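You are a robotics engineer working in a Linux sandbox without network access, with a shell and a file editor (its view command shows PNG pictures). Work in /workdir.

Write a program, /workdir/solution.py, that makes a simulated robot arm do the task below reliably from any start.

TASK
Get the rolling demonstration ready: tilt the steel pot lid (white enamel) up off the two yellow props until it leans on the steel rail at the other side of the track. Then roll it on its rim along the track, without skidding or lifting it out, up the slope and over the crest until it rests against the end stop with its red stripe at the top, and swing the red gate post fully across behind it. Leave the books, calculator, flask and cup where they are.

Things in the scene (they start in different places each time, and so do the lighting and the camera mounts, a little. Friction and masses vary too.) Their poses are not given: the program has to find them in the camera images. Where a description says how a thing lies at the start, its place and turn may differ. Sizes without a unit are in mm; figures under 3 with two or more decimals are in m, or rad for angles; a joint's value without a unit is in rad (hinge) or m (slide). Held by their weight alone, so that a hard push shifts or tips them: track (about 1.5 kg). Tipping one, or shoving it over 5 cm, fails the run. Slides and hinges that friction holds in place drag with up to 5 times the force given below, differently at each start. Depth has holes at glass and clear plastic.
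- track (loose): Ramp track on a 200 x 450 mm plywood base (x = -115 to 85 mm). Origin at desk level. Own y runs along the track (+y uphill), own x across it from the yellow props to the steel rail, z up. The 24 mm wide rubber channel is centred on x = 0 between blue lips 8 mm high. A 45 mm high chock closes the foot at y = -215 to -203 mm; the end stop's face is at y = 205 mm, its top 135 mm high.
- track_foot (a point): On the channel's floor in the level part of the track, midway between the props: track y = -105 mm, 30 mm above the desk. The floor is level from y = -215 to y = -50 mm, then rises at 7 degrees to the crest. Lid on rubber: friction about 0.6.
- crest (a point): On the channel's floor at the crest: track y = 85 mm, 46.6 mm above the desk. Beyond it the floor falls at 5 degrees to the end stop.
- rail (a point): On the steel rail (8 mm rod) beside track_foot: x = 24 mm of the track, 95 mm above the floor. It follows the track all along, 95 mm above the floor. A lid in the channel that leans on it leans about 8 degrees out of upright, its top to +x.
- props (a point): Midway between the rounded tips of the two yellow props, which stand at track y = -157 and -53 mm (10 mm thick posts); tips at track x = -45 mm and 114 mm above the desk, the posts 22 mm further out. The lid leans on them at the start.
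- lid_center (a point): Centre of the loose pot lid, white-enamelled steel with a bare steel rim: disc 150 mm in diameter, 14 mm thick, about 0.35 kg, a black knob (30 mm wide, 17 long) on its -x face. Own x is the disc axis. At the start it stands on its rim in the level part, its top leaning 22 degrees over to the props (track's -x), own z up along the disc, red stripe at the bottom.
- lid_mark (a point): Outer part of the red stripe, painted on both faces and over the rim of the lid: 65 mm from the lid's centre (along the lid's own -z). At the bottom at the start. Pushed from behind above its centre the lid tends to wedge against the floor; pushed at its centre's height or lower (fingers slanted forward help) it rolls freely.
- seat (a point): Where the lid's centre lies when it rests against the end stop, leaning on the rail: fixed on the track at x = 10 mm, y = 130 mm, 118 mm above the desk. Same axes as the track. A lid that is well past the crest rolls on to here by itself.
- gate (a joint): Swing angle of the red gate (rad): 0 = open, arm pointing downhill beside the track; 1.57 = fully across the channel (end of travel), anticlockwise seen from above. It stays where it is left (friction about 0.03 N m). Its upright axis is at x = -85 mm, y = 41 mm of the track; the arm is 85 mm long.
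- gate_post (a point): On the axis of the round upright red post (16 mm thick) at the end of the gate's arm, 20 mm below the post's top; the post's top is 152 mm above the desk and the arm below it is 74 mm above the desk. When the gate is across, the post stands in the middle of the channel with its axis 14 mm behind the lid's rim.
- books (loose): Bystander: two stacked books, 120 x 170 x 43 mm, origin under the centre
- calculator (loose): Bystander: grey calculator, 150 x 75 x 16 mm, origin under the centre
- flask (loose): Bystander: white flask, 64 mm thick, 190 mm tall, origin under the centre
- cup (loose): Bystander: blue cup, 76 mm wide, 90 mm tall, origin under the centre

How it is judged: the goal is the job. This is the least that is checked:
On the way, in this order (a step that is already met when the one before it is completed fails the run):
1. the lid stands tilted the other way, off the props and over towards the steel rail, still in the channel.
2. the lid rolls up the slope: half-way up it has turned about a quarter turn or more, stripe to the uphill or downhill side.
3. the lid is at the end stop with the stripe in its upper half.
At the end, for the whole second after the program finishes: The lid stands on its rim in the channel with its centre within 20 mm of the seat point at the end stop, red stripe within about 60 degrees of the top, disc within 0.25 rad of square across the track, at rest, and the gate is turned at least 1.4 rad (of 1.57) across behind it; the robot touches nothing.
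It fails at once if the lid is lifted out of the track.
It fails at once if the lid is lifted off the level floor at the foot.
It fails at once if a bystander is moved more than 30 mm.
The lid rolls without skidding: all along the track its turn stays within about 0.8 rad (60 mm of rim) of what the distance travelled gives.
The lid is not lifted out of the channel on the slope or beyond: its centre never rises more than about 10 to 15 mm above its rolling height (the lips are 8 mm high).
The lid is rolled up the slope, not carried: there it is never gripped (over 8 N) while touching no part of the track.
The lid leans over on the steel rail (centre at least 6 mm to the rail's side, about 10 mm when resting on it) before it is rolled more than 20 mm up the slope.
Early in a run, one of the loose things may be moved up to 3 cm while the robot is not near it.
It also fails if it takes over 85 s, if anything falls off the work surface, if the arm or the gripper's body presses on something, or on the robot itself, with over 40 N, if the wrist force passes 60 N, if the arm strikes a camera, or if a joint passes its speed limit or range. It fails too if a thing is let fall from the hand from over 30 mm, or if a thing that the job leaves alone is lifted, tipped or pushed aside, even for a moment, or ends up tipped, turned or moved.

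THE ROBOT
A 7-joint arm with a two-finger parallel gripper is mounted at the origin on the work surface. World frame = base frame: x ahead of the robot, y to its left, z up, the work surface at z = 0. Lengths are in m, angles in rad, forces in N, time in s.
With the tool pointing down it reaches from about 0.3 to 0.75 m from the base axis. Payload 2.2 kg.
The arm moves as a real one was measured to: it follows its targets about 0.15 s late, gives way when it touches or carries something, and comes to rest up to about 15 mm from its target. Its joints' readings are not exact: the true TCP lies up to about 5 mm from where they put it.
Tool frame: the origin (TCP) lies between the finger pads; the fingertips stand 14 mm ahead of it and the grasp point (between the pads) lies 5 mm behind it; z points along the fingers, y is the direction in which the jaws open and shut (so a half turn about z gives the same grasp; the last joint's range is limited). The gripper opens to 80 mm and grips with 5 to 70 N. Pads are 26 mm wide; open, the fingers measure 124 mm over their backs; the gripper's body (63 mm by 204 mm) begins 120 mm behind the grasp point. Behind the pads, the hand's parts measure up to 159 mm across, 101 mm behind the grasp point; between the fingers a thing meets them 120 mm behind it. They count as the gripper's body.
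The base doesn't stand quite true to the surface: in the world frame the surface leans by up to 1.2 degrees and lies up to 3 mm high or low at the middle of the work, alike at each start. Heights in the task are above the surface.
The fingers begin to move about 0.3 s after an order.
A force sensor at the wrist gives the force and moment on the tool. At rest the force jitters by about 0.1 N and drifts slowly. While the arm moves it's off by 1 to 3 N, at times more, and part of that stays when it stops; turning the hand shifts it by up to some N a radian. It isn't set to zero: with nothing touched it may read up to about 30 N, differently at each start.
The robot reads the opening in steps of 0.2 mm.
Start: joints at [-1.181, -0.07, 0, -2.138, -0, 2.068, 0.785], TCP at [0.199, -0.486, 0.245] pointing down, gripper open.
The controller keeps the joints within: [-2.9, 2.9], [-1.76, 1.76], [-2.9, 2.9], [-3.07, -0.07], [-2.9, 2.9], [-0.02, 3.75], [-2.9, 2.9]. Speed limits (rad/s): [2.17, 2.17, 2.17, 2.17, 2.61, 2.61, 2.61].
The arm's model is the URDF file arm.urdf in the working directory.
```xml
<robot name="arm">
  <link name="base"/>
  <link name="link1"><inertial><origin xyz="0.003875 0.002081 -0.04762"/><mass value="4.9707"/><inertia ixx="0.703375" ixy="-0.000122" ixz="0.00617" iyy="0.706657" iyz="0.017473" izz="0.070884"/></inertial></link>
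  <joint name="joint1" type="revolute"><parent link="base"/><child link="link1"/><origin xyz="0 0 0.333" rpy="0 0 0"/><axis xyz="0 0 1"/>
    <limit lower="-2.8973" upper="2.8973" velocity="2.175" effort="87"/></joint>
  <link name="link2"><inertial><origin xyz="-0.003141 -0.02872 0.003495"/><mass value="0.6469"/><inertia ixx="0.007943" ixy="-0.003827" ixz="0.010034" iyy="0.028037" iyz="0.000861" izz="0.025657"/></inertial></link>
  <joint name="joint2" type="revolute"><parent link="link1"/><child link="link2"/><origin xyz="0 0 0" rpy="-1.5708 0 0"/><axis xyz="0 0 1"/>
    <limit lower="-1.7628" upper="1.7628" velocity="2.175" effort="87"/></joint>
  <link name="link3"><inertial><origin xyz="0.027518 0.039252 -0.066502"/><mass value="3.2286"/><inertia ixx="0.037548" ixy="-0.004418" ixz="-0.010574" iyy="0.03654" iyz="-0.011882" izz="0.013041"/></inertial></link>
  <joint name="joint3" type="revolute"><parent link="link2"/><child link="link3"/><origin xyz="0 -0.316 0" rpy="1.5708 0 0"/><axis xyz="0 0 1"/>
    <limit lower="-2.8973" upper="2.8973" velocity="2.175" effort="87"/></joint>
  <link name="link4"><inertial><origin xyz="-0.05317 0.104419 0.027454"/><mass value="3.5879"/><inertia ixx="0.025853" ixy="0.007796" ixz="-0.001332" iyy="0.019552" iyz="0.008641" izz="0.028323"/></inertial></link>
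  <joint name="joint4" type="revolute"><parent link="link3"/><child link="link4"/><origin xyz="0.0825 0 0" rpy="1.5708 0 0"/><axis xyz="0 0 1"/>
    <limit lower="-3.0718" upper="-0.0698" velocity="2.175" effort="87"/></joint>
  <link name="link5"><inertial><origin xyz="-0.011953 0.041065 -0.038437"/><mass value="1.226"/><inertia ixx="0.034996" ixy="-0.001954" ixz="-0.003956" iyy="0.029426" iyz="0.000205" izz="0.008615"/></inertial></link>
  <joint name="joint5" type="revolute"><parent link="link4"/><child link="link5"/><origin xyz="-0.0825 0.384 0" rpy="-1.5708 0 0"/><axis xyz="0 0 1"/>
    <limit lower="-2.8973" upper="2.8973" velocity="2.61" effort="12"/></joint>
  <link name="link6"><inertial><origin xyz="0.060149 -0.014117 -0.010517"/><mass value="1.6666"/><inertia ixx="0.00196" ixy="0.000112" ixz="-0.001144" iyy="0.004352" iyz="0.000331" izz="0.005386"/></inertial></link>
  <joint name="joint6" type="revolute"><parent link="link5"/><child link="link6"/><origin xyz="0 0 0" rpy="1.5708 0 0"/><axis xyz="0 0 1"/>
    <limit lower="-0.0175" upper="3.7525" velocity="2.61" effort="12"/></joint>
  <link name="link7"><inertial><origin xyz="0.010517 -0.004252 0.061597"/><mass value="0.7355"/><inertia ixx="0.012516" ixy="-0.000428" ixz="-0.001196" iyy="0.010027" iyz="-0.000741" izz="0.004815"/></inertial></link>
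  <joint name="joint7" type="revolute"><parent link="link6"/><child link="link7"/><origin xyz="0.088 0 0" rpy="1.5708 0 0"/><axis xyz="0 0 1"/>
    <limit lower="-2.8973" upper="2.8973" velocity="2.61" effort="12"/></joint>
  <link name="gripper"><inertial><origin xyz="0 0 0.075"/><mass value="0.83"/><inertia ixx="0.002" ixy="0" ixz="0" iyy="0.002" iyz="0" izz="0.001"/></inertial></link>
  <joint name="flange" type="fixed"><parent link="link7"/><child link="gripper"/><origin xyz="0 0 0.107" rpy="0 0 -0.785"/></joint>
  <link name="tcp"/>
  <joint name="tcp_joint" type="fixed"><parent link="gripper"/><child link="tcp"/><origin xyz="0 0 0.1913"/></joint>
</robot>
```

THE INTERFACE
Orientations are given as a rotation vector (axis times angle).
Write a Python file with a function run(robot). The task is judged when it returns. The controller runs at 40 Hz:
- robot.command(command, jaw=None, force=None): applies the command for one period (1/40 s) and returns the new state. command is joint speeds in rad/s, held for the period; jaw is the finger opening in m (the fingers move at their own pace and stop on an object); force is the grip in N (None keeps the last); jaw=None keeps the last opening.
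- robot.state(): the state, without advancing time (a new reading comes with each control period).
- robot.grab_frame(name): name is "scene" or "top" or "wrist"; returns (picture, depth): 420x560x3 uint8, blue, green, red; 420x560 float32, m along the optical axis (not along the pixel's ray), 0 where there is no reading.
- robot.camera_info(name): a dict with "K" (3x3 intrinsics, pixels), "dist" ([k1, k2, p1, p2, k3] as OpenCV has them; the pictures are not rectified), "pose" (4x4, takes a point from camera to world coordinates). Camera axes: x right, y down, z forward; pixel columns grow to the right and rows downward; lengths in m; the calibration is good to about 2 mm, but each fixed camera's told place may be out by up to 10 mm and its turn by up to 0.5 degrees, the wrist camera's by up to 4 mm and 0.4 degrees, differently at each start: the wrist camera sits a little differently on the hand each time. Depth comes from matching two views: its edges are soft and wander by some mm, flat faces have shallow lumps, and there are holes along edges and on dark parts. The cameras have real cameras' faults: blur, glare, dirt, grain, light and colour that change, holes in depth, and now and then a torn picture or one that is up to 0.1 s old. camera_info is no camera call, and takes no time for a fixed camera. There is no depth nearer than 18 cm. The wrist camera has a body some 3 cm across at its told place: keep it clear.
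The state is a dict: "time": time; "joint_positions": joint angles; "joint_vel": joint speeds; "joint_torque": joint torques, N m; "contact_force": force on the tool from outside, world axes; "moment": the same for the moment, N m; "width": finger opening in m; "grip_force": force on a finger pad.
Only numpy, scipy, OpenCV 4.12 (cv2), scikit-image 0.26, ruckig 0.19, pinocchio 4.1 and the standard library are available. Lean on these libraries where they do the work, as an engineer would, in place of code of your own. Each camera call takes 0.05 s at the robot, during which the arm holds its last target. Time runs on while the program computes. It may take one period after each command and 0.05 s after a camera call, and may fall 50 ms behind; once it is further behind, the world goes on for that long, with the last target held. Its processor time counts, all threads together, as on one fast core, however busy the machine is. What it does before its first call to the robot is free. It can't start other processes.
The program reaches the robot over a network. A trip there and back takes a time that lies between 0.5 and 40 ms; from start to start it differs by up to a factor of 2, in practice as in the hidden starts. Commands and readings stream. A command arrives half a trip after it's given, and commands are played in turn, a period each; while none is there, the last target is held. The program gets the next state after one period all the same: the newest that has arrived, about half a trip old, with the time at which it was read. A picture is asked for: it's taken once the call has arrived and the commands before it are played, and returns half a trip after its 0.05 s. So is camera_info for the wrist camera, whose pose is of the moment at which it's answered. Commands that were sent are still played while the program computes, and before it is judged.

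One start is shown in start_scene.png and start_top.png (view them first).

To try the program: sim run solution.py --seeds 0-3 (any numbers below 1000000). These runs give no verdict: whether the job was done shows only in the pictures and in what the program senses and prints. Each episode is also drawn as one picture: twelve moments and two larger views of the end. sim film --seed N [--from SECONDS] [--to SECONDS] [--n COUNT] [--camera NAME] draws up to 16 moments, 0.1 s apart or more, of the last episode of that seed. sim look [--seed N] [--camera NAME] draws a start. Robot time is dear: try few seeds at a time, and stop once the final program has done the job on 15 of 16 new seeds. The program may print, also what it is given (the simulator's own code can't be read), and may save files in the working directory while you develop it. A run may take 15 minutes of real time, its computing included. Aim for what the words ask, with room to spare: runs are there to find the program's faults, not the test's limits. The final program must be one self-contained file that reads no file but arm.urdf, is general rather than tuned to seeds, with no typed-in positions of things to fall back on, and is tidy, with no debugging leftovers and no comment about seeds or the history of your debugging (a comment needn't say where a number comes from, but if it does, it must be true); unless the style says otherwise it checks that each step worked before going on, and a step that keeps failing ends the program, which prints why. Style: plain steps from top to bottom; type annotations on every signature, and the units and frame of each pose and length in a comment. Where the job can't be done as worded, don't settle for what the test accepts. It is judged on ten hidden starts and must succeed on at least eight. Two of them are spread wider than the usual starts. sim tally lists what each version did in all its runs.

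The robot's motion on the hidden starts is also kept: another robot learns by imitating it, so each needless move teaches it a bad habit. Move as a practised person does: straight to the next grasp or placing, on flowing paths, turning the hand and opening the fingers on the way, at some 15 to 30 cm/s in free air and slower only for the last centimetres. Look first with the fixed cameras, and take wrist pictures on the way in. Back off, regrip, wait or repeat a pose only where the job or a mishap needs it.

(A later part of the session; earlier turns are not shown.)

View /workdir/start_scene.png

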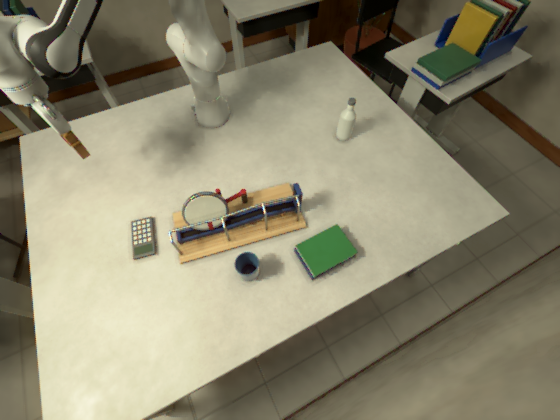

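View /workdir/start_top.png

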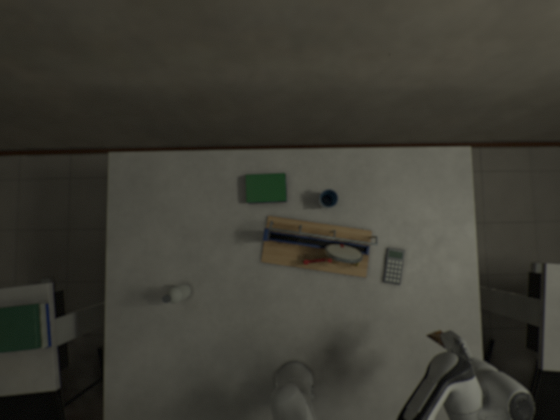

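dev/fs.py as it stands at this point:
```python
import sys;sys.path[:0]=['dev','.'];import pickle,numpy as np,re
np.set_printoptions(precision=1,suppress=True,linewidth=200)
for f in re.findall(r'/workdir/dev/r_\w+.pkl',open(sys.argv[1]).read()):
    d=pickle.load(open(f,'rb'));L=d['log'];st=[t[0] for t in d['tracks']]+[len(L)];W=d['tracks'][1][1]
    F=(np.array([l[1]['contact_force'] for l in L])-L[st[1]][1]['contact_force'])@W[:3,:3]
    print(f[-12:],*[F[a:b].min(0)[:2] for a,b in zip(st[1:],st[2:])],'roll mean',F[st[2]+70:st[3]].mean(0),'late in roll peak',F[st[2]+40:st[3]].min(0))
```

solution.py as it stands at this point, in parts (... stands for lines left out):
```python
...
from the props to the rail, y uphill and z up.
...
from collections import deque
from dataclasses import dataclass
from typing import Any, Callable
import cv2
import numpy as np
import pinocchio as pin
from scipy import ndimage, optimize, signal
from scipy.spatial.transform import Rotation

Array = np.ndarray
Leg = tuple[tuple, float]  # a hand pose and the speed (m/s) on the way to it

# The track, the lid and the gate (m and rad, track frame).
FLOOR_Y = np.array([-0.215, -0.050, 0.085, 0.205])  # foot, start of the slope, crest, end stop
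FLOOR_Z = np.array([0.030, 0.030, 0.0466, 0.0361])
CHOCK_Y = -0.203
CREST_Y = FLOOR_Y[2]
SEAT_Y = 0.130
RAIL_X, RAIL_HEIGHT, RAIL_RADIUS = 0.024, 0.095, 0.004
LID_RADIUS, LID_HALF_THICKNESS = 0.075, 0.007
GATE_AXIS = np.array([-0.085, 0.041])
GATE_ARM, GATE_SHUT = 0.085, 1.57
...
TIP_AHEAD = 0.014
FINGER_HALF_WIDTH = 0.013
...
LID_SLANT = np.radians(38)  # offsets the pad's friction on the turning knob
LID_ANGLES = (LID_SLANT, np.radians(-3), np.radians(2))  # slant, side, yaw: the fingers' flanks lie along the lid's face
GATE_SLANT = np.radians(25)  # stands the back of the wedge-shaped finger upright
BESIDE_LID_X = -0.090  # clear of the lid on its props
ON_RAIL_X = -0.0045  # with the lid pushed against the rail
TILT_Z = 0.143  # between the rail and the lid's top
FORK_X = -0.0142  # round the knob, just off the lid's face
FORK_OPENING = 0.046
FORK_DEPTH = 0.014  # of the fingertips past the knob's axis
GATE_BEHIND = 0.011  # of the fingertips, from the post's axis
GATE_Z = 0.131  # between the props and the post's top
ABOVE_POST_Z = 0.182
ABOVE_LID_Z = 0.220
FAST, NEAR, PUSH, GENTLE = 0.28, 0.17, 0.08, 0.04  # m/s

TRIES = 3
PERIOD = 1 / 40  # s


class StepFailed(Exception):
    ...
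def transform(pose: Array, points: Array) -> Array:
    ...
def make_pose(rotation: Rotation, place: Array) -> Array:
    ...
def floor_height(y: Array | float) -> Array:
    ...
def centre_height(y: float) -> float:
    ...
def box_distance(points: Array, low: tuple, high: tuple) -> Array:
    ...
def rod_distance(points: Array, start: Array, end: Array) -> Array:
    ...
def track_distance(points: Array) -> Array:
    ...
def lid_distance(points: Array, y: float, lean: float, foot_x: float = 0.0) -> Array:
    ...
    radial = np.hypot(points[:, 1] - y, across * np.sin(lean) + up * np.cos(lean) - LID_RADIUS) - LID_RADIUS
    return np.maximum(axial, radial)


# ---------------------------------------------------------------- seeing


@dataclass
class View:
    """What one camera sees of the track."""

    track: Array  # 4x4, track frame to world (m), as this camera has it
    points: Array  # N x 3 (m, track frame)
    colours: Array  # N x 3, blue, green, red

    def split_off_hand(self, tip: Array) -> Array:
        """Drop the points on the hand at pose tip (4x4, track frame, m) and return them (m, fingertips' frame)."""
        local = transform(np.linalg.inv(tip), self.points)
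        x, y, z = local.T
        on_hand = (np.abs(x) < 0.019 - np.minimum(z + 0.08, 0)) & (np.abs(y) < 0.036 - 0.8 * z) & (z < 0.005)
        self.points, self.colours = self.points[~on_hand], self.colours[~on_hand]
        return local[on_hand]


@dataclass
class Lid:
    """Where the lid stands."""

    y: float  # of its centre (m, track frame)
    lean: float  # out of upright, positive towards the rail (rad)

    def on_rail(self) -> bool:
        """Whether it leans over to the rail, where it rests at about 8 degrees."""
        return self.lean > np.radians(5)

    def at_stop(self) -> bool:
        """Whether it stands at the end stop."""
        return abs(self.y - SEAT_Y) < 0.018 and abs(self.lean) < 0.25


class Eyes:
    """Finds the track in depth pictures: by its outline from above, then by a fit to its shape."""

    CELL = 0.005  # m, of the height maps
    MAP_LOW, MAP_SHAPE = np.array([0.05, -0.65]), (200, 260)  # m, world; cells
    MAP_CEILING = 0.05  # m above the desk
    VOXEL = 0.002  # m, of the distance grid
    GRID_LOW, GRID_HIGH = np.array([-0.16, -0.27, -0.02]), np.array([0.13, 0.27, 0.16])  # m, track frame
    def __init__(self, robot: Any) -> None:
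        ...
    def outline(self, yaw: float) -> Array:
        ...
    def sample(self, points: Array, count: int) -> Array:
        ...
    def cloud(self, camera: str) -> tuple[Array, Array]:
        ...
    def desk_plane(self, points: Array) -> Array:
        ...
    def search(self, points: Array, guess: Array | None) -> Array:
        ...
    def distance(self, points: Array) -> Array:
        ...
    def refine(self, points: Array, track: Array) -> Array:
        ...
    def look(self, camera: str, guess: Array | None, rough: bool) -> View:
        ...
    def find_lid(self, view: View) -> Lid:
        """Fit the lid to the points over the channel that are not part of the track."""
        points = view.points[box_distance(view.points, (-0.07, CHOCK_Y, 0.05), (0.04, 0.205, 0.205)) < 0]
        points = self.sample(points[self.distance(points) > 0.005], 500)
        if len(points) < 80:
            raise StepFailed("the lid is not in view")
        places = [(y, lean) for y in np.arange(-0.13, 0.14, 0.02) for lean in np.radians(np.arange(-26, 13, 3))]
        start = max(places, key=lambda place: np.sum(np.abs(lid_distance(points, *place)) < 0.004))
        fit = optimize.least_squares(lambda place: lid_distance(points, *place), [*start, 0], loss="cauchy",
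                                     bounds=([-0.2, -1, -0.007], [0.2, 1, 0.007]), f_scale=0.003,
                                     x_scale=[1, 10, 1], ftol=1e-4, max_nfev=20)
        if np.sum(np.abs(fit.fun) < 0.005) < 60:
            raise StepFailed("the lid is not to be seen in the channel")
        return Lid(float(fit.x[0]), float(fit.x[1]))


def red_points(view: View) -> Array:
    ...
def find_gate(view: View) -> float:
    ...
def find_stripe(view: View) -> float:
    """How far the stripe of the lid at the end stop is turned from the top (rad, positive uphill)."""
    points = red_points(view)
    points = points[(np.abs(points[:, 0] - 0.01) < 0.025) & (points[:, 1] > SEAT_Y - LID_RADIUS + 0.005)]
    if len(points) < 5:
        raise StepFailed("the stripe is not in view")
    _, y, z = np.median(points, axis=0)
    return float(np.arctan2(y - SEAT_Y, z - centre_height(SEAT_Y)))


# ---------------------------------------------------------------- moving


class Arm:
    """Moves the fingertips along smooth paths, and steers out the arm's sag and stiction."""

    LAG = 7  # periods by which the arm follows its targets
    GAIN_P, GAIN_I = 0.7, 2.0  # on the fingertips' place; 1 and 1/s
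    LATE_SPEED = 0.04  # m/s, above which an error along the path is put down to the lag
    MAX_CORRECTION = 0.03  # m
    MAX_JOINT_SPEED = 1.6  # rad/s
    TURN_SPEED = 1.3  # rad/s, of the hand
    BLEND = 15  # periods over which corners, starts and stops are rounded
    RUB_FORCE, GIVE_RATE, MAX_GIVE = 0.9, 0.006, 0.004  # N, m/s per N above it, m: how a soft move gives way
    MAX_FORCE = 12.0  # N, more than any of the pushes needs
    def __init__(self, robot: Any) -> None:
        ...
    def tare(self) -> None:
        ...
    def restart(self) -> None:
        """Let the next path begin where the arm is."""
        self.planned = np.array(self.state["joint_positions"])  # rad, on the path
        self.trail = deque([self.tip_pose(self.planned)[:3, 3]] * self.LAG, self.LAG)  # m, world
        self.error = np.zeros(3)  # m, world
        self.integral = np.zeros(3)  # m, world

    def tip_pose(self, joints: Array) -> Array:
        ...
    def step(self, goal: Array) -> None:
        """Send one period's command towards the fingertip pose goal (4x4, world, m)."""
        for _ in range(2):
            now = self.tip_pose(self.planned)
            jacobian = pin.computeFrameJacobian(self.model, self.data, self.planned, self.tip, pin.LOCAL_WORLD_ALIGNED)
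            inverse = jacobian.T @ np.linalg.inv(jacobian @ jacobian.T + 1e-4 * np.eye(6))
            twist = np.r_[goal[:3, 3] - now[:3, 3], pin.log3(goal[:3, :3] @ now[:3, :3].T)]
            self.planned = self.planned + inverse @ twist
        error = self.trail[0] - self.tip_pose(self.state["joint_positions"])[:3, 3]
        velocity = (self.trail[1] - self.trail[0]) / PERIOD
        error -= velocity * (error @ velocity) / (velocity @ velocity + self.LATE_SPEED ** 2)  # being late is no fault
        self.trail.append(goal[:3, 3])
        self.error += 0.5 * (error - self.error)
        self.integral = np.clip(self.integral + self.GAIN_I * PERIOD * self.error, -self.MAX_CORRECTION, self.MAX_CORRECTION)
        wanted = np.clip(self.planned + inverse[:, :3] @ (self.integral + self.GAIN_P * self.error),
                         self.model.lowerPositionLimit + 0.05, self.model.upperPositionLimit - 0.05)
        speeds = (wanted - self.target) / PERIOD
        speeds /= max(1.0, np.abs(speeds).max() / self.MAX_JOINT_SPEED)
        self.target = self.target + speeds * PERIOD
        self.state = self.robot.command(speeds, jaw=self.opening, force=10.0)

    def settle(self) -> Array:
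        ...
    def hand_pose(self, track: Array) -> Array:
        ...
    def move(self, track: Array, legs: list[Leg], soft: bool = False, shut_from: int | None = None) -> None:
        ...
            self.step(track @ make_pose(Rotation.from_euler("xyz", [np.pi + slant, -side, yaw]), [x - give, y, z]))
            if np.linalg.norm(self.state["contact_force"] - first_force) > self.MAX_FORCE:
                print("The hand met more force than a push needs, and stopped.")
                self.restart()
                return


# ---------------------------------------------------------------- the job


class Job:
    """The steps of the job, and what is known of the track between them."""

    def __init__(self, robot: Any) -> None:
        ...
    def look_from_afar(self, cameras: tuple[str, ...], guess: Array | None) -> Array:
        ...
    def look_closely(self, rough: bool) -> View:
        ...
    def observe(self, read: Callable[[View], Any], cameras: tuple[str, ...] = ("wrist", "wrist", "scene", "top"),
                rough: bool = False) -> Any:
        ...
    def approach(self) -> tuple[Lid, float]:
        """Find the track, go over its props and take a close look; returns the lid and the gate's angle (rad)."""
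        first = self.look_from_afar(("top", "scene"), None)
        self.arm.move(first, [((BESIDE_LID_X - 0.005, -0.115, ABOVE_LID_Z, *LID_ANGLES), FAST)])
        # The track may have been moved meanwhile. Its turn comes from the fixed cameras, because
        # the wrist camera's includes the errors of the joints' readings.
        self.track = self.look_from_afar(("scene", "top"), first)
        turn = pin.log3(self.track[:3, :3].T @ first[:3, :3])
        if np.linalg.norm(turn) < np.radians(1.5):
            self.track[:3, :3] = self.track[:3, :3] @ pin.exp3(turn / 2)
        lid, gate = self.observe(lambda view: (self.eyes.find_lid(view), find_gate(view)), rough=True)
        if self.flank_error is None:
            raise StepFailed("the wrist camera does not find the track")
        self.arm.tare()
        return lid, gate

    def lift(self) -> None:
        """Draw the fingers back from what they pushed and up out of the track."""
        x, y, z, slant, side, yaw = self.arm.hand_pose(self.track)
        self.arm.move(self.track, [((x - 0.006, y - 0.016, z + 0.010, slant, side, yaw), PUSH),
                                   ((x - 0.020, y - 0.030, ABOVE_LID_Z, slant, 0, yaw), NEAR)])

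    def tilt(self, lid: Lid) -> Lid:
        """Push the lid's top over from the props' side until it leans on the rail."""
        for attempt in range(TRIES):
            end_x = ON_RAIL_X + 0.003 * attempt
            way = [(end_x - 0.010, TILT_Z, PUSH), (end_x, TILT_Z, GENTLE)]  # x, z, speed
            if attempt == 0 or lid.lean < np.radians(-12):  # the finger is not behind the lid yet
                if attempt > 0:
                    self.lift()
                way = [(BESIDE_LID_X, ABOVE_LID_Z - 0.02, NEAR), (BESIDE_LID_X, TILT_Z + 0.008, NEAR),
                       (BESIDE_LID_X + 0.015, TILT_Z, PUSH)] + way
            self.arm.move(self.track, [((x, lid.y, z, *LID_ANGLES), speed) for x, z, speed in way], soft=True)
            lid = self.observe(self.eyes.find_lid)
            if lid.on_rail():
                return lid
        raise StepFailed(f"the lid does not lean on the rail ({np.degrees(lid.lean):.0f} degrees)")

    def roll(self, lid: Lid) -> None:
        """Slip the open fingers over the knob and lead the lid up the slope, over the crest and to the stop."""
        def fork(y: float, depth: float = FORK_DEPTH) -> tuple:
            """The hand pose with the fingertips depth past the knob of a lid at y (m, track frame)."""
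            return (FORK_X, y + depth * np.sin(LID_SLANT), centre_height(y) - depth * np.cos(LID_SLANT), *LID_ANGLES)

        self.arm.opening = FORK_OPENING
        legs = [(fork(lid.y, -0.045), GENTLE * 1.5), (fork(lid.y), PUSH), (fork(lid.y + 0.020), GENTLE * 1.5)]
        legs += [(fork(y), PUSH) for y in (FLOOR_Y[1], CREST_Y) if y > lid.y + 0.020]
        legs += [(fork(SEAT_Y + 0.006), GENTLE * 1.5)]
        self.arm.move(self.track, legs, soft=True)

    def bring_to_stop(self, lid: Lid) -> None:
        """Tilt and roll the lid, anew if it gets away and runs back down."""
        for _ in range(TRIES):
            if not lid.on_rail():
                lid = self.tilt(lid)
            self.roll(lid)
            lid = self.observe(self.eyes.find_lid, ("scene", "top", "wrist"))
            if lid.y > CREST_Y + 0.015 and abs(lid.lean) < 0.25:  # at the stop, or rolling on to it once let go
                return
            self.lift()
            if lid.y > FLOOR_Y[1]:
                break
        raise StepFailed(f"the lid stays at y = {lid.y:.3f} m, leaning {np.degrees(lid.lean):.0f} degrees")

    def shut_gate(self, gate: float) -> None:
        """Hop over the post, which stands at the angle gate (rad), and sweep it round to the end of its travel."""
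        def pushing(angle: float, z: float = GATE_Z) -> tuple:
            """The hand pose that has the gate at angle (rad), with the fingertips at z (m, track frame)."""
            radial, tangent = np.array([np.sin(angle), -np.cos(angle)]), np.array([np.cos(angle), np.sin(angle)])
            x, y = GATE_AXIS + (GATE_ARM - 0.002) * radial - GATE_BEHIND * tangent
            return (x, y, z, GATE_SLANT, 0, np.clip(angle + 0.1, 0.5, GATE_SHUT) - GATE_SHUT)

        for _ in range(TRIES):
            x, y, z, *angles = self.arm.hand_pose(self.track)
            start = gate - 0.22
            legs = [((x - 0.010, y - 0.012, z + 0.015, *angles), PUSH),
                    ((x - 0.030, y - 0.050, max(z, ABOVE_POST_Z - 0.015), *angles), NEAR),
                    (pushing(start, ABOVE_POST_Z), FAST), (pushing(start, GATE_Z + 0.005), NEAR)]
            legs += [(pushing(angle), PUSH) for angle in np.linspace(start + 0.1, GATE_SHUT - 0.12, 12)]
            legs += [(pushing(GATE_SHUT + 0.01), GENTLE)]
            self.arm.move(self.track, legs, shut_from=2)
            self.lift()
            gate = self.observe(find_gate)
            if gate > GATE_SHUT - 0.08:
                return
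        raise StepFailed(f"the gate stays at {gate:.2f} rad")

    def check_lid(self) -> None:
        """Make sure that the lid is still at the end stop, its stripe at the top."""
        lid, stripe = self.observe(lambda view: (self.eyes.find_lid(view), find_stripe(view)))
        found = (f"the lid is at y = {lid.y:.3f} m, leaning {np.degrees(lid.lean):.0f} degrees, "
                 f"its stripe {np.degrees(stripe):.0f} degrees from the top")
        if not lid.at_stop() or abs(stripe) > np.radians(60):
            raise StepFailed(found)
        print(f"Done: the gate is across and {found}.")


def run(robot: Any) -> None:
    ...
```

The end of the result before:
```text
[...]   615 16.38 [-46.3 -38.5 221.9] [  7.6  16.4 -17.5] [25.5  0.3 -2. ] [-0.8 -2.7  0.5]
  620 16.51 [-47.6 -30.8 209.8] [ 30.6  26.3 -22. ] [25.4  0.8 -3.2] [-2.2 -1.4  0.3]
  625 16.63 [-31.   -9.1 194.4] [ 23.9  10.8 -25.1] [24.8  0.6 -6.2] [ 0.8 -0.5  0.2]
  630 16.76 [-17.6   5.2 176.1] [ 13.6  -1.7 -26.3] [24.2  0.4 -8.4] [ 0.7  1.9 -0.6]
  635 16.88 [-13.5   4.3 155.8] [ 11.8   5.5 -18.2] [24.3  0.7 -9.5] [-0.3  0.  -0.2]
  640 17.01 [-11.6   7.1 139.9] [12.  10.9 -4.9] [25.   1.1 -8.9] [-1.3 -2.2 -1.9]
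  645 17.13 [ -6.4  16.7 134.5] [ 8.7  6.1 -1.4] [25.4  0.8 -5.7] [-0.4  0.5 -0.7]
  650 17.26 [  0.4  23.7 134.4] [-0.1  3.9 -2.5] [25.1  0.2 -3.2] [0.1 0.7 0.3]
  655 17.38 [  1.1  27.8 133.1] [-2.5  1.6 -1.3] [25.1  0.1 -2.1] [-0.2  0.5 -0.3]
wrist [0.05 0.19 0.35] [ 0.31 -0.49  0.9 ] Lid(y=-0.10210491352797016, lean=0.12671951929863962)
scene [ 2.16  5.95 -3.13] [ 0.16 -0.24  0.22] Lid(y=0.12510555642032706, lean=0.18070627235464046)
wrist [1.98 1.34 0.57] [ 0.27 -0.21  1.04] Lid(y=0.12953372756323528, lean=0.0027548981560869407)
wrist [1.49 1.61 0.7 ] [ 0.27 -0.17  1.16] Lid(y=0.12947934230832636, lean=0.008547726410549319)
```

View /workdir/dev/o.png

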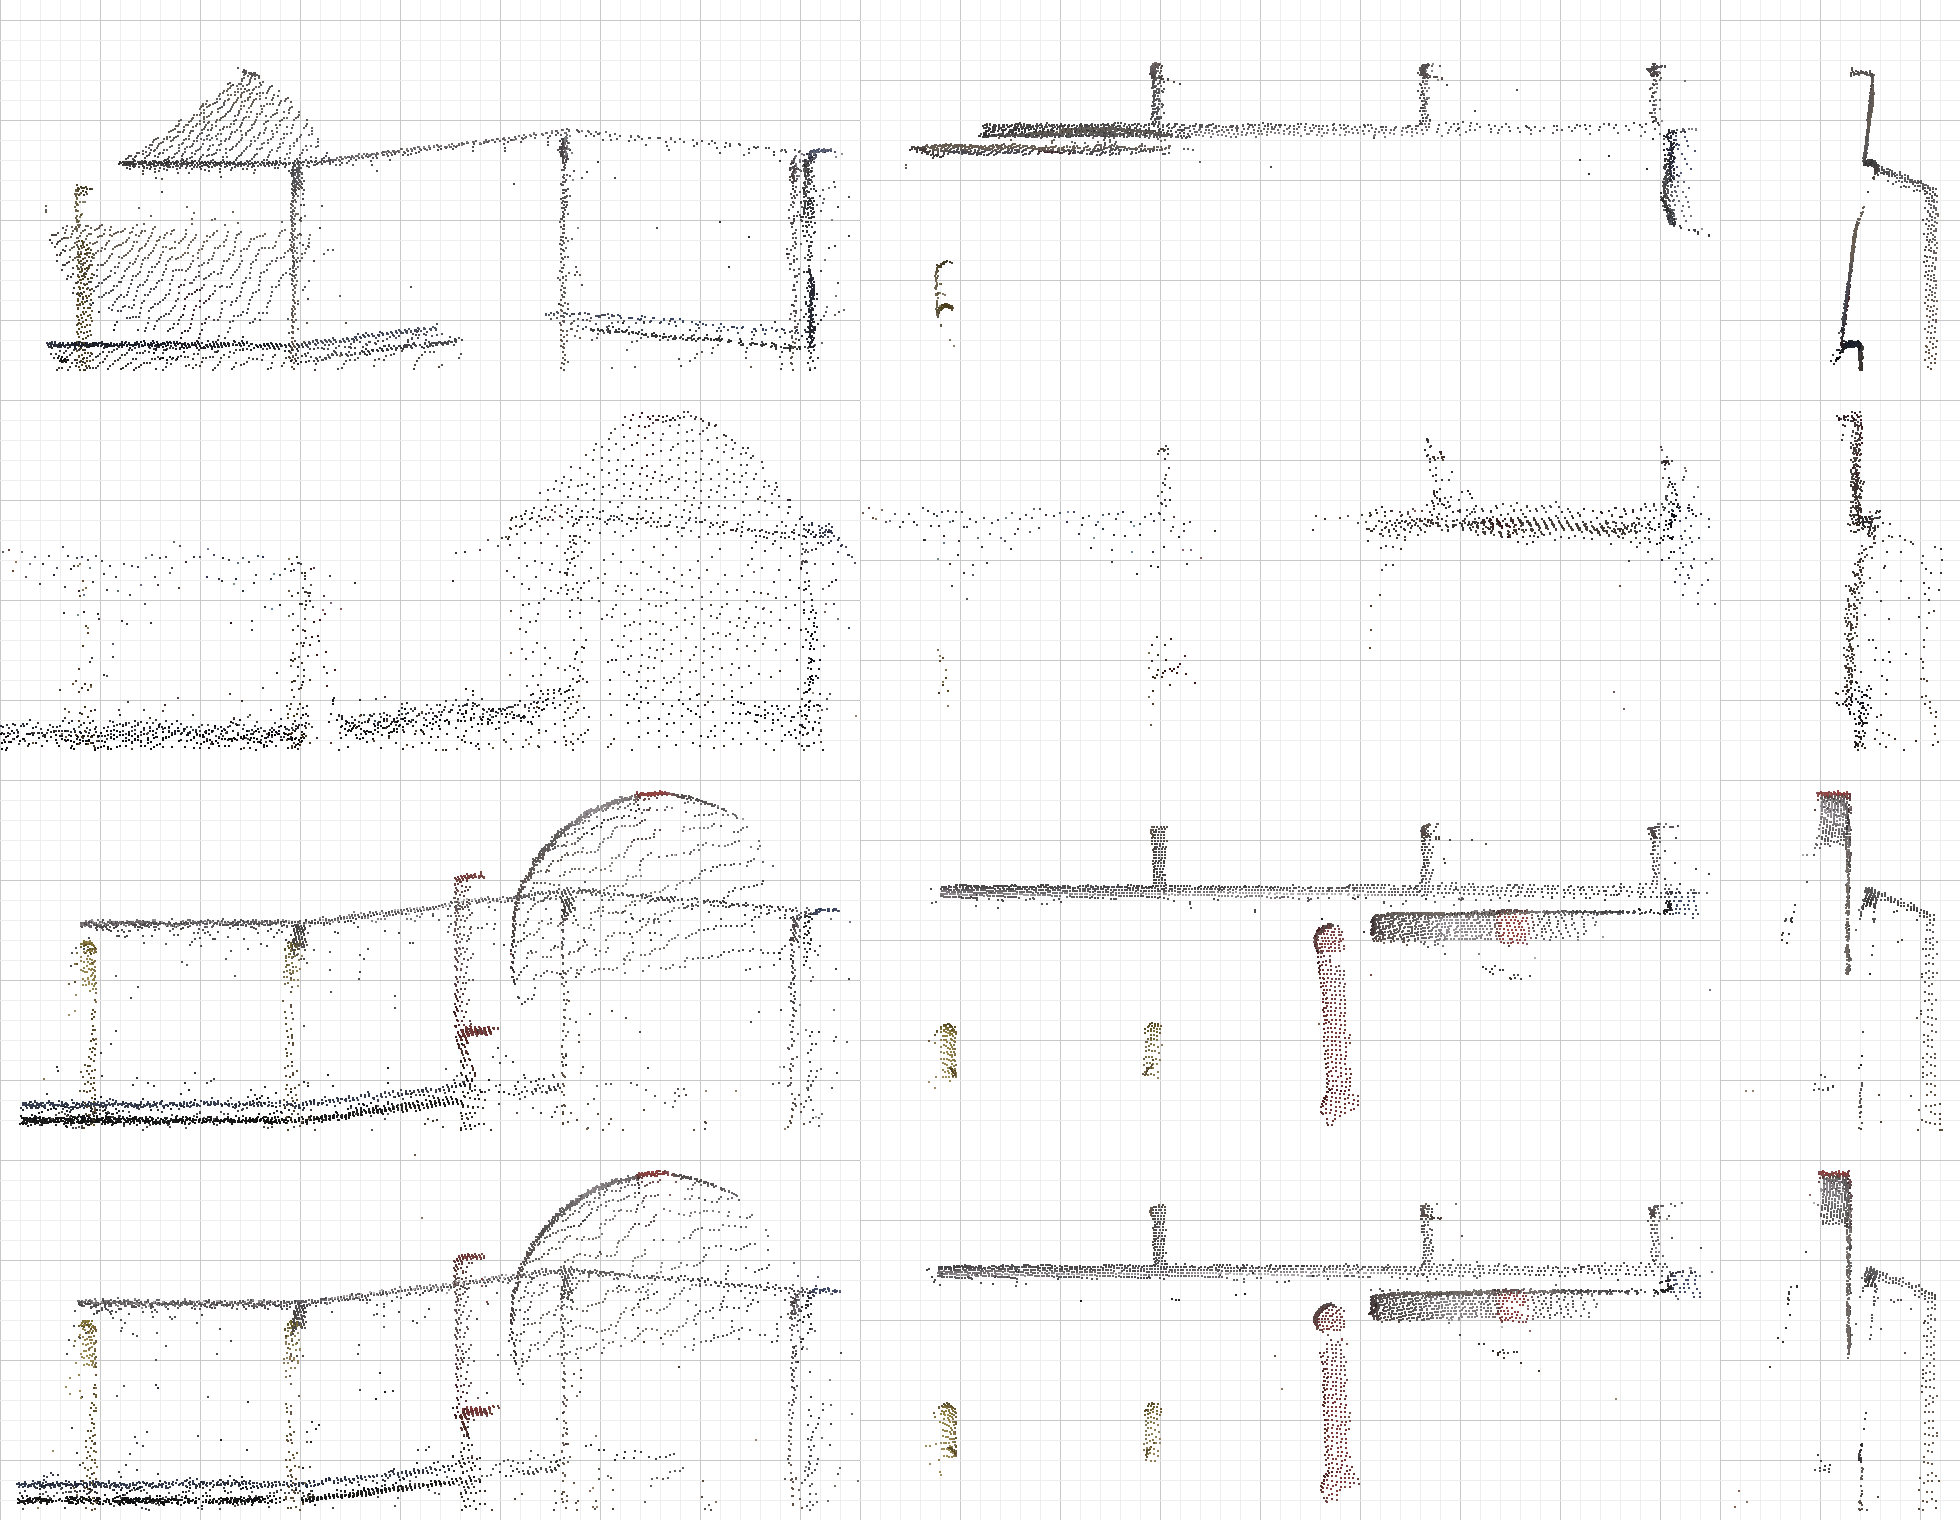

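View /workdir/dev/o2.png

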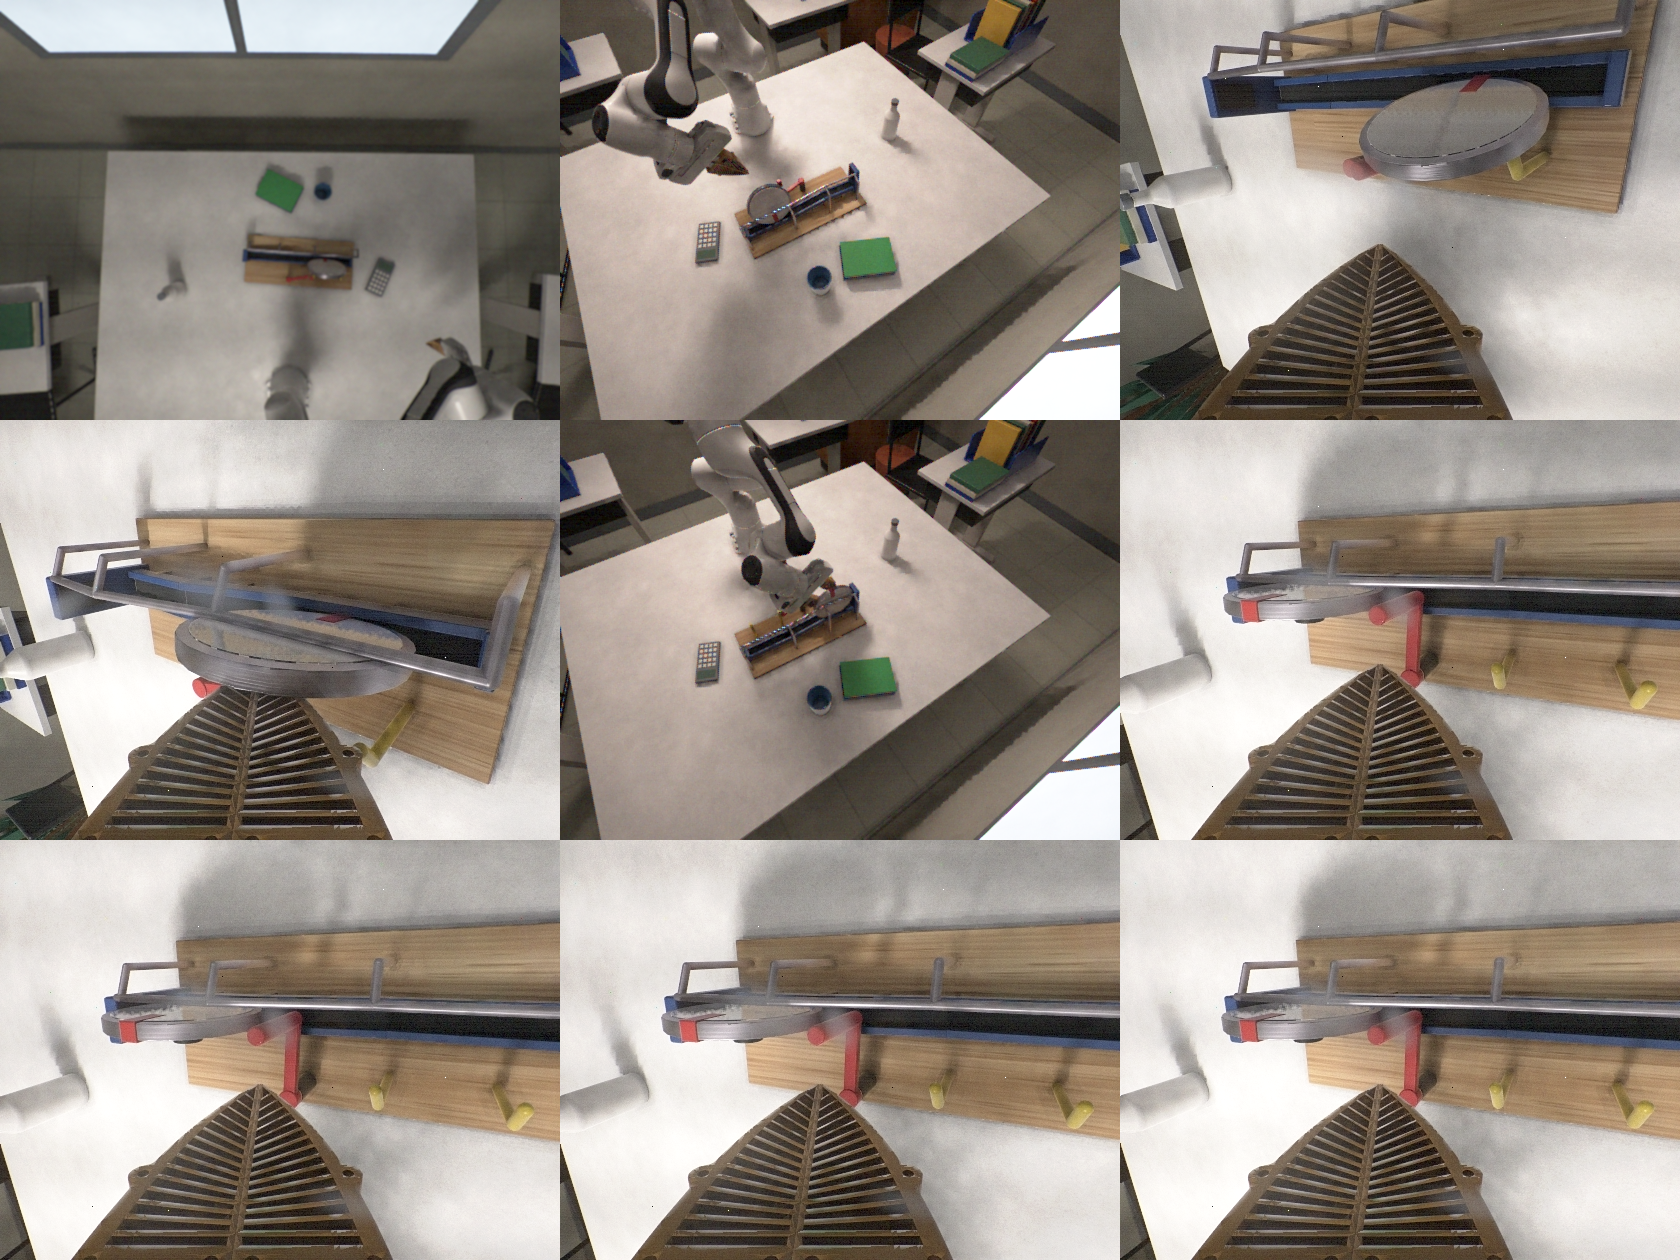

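```bash
cd /workdir; python - <<'E'
s=open('solution.py').read()
def rep(a,b):
    global s
    assert a in s,a
    s=s.replace(a,b)
rep("Leg = tuple[tuple, float]  # a hand pose and the speed (m/s) on the way to it\n","")
rep("class Arm:",'''@dataclass
class Leg:
    """A straight stretch of a path."""

    pose: tuple  # the hand pose at its end (m and rad, track frame)
    speed: float  # m/s
    opening: float | None = None  # m, to which the jaws move on the way
    soft: bool = False  # back away from the rail if the hand presses towards it
    until_touch: bool = False  # end the path where the hand meets a stop


class Arm:''')
rep('''        self.trail = deque(''','''        self.strain = self.target - self.planned  # rad, left over from the last path, and let go gradually
        self.trail = deque(''')
rep("        wanted = np.clip(self.planned + inverse","        self.strain *= 0.85\n        wanted = np.clip(self.planned + self.strain + inverse")
rep("    MAX_FORCE =","    TOUCH_FORCE = 2.0  # N, the rise that tells of a stop\n    MAX_FORCE =")
rep(s[s.index("    def move("):s.index("# ---------------------------------------------------------------- the job")],'''    def plan(self, track: Array, legs: list[Leg]) -> list[tuple[Array, Leg]]:
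        """For each period, the hand pose on the rounded path through the legs, and its leg; track as in hand_pose."""
        poses = np.array([self.hand_pose(track)] + [leg.pose for leg in legs])
        changes = np.diff(poses, axis=0)
        durations = np.maximum(np.linalg.norm(changes[:, :3], axis=1) / [leg.speed for leg in legs],
                               np.linalg.norm(changes[:, 3:], axis=1) / self.TURN_SPEED)
        times = np.r_[0, np.cumsum(durations)]
        ticks = np.arange(-self.BLEND, times[-1] / PERIOD + self.BLEND + self.LAG // 2) * PERIOD
        window = signal.windows.hann(self.BLEND + 2)[1:-1]
        path = np.array([np.convolve(np.interp(ticks, times, values), window / window.sum(), "valid")
                         for values in poses.T]).T
        indices = np.searchsorted(times[1:-1], ticks[self.BLEND // 2:])
        return [(pose, legs[index]) for pose, index in zip(path, indices)]

    def move(self, track: Array, legs: list[Leg]) -> None:
        """Flow through the legs and stop, sooner if something blocks the way; track as in hand_pose."""
        first_force = np.array(self.state["contact_force"])  # N, world
        recent = deque([first_force], 10)
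        give = 0.0  # m along the track's -x
        for (x, y, z, slant, side, yaw), leg in self.plan(track, legs):
            force = np.array(self.state["contact_force"])
            if np.linalg.norm(force - first_force) > self.MAX_FORCE:
                print("The hand met more force than a push needs, and stopped.")
                return self.restart()
            if not leg.until_touch:
                recent.append(force)
            elif (np.mean(recent, axis=0) - force) @ track[:3, 1] > self.TOUCH_FORCE:
                return self.restart()
            if leg.soft:
                rub = (self.unloaded - force) @ track[:3, 0] - self.RUB_FORCE
                give = min(give + self.GIVE_RATE * PERIOD * max(rub, 0), self.MAX_GIVE)
            if leg.opening is not None:
                self.opening = leg.opening
            self.step(track @ make_pose(Rotation.from_euler("xyz", [np.pi + slant, -side, yaw]), [x - give, y, z]))


''')
rep("end the path where the hand meets a stop","end the path where the hand meets a stop on its way uphill")
rep("how a soft move gives way","how a soft leg gives way")
rep("[((BESIDE_LID_X - 0.005, -0.115, ABOVE_LID_Z, *LID_ANGLES), FAST)]","[Leg((BESIDE_LID_X - 0.005, -0.115, ABOVE_LID_Z, *LID_ANGLES), FAST, opening=0.0)]")
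rep(s[s.index("    def lift("):s.index("    def bring_to_stop")],'''    def lift(self) -> None:
        """Draw the fingers back from what they pushed and up out of the track."""
        x, y, z, slant, side, yaw = self.arm.hand_pose(self.track)
        self.arm.move(self.track, [Leg((x - 0.006, y - 0.016, z + 0.010, slant, side, yaw), PUSH),
                                   Leg((x - 0.020, y - 0.030, ABOVE_LID_Z, slant, 0, yaw), NEAR)])

    def tilt(self, lid: Lid) -> Lid:
        """Push the lid's top over from the props' side until it leans on the rail."""
        def beside(x: float, z: float = TILT_Z) -> tuple:
            """The hand pose at x and z (m, track frame), abreast of the lid's centre."""
            return (x, lid.y, z, *LID_ANGLES)

        for attempt in range(TRIES):
            legs = []
            if attempt == 0 or lid.lean < np.radians(-12):  # the fingers are not at the lid's face yet
                if attempt > 0:
                    self.lift()
                legs += [Leg(beside(BESIDE_LID_X, ABOVE_LID_Z - 0.02), NEAR, opening=0.0),
                         Leg(beside(BESIDE_LID_X, TILT_Z + 0.008), NEAR),
                         Leg(beside(BESIDE_LID_X + 0.015), PUSH), Leg(beside(ON_RAIL_X - 0.012), PUSH)]
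            self.arm.move(self.track, legs + [Leg(beside(ON_RAIL_X + 0.003 * attempt), GENTLE, soft=True)])
            lid = self.observe(self.eyes.find_lid)
            if lid.on_rail():
                return lid
        raise StepFailed(f"the lid does not lean on the rail ({np.degrees(lid.lean):.0f} degrees)")

    def roll(self, lid: Lid) -> Lid:
        """Slip the open fingers over the knob and lead the lid up the slope, over the crest and to the stop."""
        def fork(y: float, depth: float = FORK_DEPTH) -> tuple:
            """The hand pose with the fingertips depth past the knob of a lid at y (m, track frame)."""
            return (FORK_X, y + depth * np.sin(LID_SLANT), centre_height(y) - depth * np.cos(LID_SLANT), *LID_ANGLES)

        legs = [Leg(fork(lid.y, -0.045), EASY, opening=FORK_OPENING), Leg(fork(lid.y), PUSH),
                Leg(fork(lid.y + 0.020), EASY, soft=True)]
        legs += [Leg(fork(y), PUSH, soft=True) for y in (FLOOR_Y[1], CREST_Y) if y > lid.y + 0.020]
        self.arm.move(self.track, legs + [Leg(fork(SEAT_Y + 0.006), EASY, soft=True)])
        return self.observe(self.eyes.find_lid, ("scene", "top", "wrist"))

''')
rep('''            self.roll(lid)
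            lid = self.observe(self.eyes.find_lid, ("scene", "top", "wrist"))
            if lid.y > CREST_Y + 0.015 and abs(lid.lean) < 0.25:  # at the stop, or rolling on to it once let go
                return
            self.lift()
''','''            lid = self.roll(lid)
            if lid.y > CREST_Y + 0.015 and lid.standing():  # at the stop, or rolling on to it once let go
                return
            self.lift()
            lid = self.observe(self.eyes.find_lid, ("scene", "top", "wrist"))
''')
rep('''    def at_stop(self) -> bool:
        """Whether it stands at the end stop."""
        return abs(self.y - SEAT_Y) < 0.018 and abs(self.lean) < 0.25
''','''    def standing(self) -> bool:
        """Whether it stands upright or on the rail, rather than fallen to the props' side."""
        return self.lean > np.radians(-10)
''')
rep("if not lid.at_stop() or abs(stripe)","if abs(lid.y - SEAT_Y) > 0.015 or not lid.standing() or abs(stripe)")
rep("if attempt == 0 or lid.lean < np.radians(-12):","if attempt == 0 or not lid.standing():")
rep("FAST, NEAR, PUSH, GENTLE = 0.28, 0.17, 0.08, 0.04","FAST, NEAR, PUSH, EASY, GENTLE = 0.28, 0.17, 0.08, 0.06, 0.035")
rep("GATE_BEHIND = 0.011","GATE_BEHIND = 0.009")
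a=s.index("        for _ in range(TRIES):\n            x, y, z, *angles")
rep(s[a:s.index("            self.lift()\n            gate =")],'''        x, y, z, *angles = self.arm.hand_pose(self.track)
        off_knob = [Leg((x - 0.010, y - 0.012, z + 0.015, *angles), PUSH),
                    Leg((x - 0.030, y - 0.050, ABOVE_POST_Z - 0.015, *angles), NEAR)]
        for attempt in range(TRIES):
            start = gate - 0.24
            legs = [Leg(pushing(start, ABOVE_POST_Z), FAST, opening=0.0), Leg(pushing(start, GATE_Z + 0.005), NEAR)]
            legs += [Leg(pushing(angle), PUSH) for angle in np.linspace(start + 0.1, GATE_SHUT - 0.15, 12)]
            legs += [Leg(pushing(GATE_SHUT - 0.05), GENTLE), Leg(pushing(GATE_SHUT + 0.09), GENTLE, until_touch=True)]
            self.arm.move(self.track, off_knob + legs if attempt == 0 else legs)
''')
rep('"""Hop over the post, which stands at the angle gate (rad), and sweep it round to the end of its travel."""','"""Leave the knob, hop over the post at the angle gate (rad) and sweep it round to the end of its travel."""')
rep("if gate > GATE_SHUT - 0.08:","if gate > GATE_SHUT - 0.09:")
rep("bounds=([-0.2, -1, -0.007], [0.2, 1, 0.007])","bounds=([-0.2, -1, -0.012], [0.2, 1, 0.012])")
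rep('''        places = [(y, lean) for y in np.arange(-0.13, 0.14, 0.02) for lean in np.radians(np.arange(-26, 13, 3))]
''','''        stances = [(np.radians(lean), 0.002) for lean in range(-28, 13, 3)] + [(0.0, 0.007)]  # lean, foot_x
        places = [(y, *stance) for y in np.arange(-0.13, 0.14, 0.02) for stance in stances]
''')
rep("[*start, 0], loss","start, loss")
open('solution.py','w').write(s)
E
cat solution.py dev/wrap.txt > dev/try.py; sim run dev/try.py --seeds 6-9 | tee dev/out.txt | grep -v shift; python dev/fs.py dev/out.txt
```

```text
seed 6: ran (17.22 s, 0.69 s of it while the program computed)
  peaks (forces smoothed over 0.04 s; joint_speed as a share of its limit): {'wrist_N': 4.82, 'joint_speed': 0.43}
  printed:
      [wrist] lid y -102 lean -21.7
      gate 0.25
      [wrist] lid y -102 lean 7.3
      [scene] lid y 125 lean 2.4
      gate 1.54
      [wrist] lid y 129 lean 0.0
    Done: the gate is across and the lid is at y = 0.129 m, leaning 0 degrees, its stripe -3 degrees from the top.
    /workdir/dev/r_6e5cb141.pkl
seed 7: ran (17.55 s, 0.72 s of it while the program computed)
  peaks (forces smoothed over 0.04 s; joint_speed as a share of its limit): {'wrist_N': 4.15, 'joint_speed': 0.53}
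  printed:
      [wrist] lid y -95 lean -21.7
      gate 0.28
      [wrist] lid y -94 lean 7.3
      [scene] lid y 119 lean 10.8
      gate 1.56
      [wrist] lid y 128 lean 7.3
    Done: the gate is across and the lid is at y = 0.128 m, leaning 7 degrees, its stripe -8 degrees from the top.
    /workdir/dev/r_9aa39ad4.pkl
seed 8: ran (18.27 s, 0.67 s of it while the program computed)
  peaks (forces smoothed over 0.04 s; joint_speed as a share of its limit): {'wrist_N': 4.34, 'joint_speed': 0.49}
  printed:
      [wrist] lid y -109 lean -21.8
      gate 0.02
      [wrist] lid y -109 lean 7.3
      [scene] lid y 129 lean 5.2
      gate 1.59
      [wrist] lid y 128 lean 9.0
    Done: the gate is across and the lid is at y = 0.128 m, leaning 9 degrees, its stripe 3 degrees from the top.
    /workdir/dev/r_d40b50ce.pkl
seed 9: ran (17.82 s, 0.67 s of it while the program computed)
  peaks (forces smoothed over 0.04 s; joint_speed as a share of its limit): {'wrist_N': 3.41, 'joint_speed': 0.41}
  printed:
      [wrist] lid y -94 lean -22.0
      gate 0.02
      [wrist] lid y -94 lean 7.1
      [scene] lid y 127 lean 5.9
      gate 1.58
      [wrist] lid y 127 lean 10.7
    Done: the gate is across and the lid is at y = 0.127 m, leaning 11 degrees, its stripe -9 degrees from the top.
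    /workdir/dev/r_ccb14c16.pkl
seed 6 drawn, picture: /workdir/pics/film_22_6.png
seed 7 drawn, picture: /workdir/pics/film_22_7.png
seed 8 drawn, picture: /workdir/pics/film_22_8.png
seed 9 drawn, picture: /workdir/pics/film_22_9.png
4 run
6e5cb141.pkl [-4.5 -1.3] [-4.3 -3.2] [-2.9 -4.6] [-1.1 -5. ] roll mean [-0.6 -0.9  0.3] late in roll peak [-3.8 -3.2 -0.9]
9aa39ad4.pkl [-4.2 -1.4] [-3.6 -2.3] [-2.5 -5.3] [-1.3 -3.8] roll mean [-0.3 -0.6  0.2] late in roll peak [-1.2 -2.3 -0.8]
d40b50ce.pkl [-1.9 -0.6] [-1.5 -1.9] [-4.3 -4.6] [-0.8 -4.5] roll mean [ 0.1 -0.3  0.2] late in roll peak [-0.9 -1.9 -0.8]
ccb14c16.pkl [-2.6 -1.3] [-2.3 -2.3] [-2.  -3.9] [-1.  -4.4] roll mean [-0.5 -1.   0.1] late in roll peak [-2.3 -2.3 -1. ]
```

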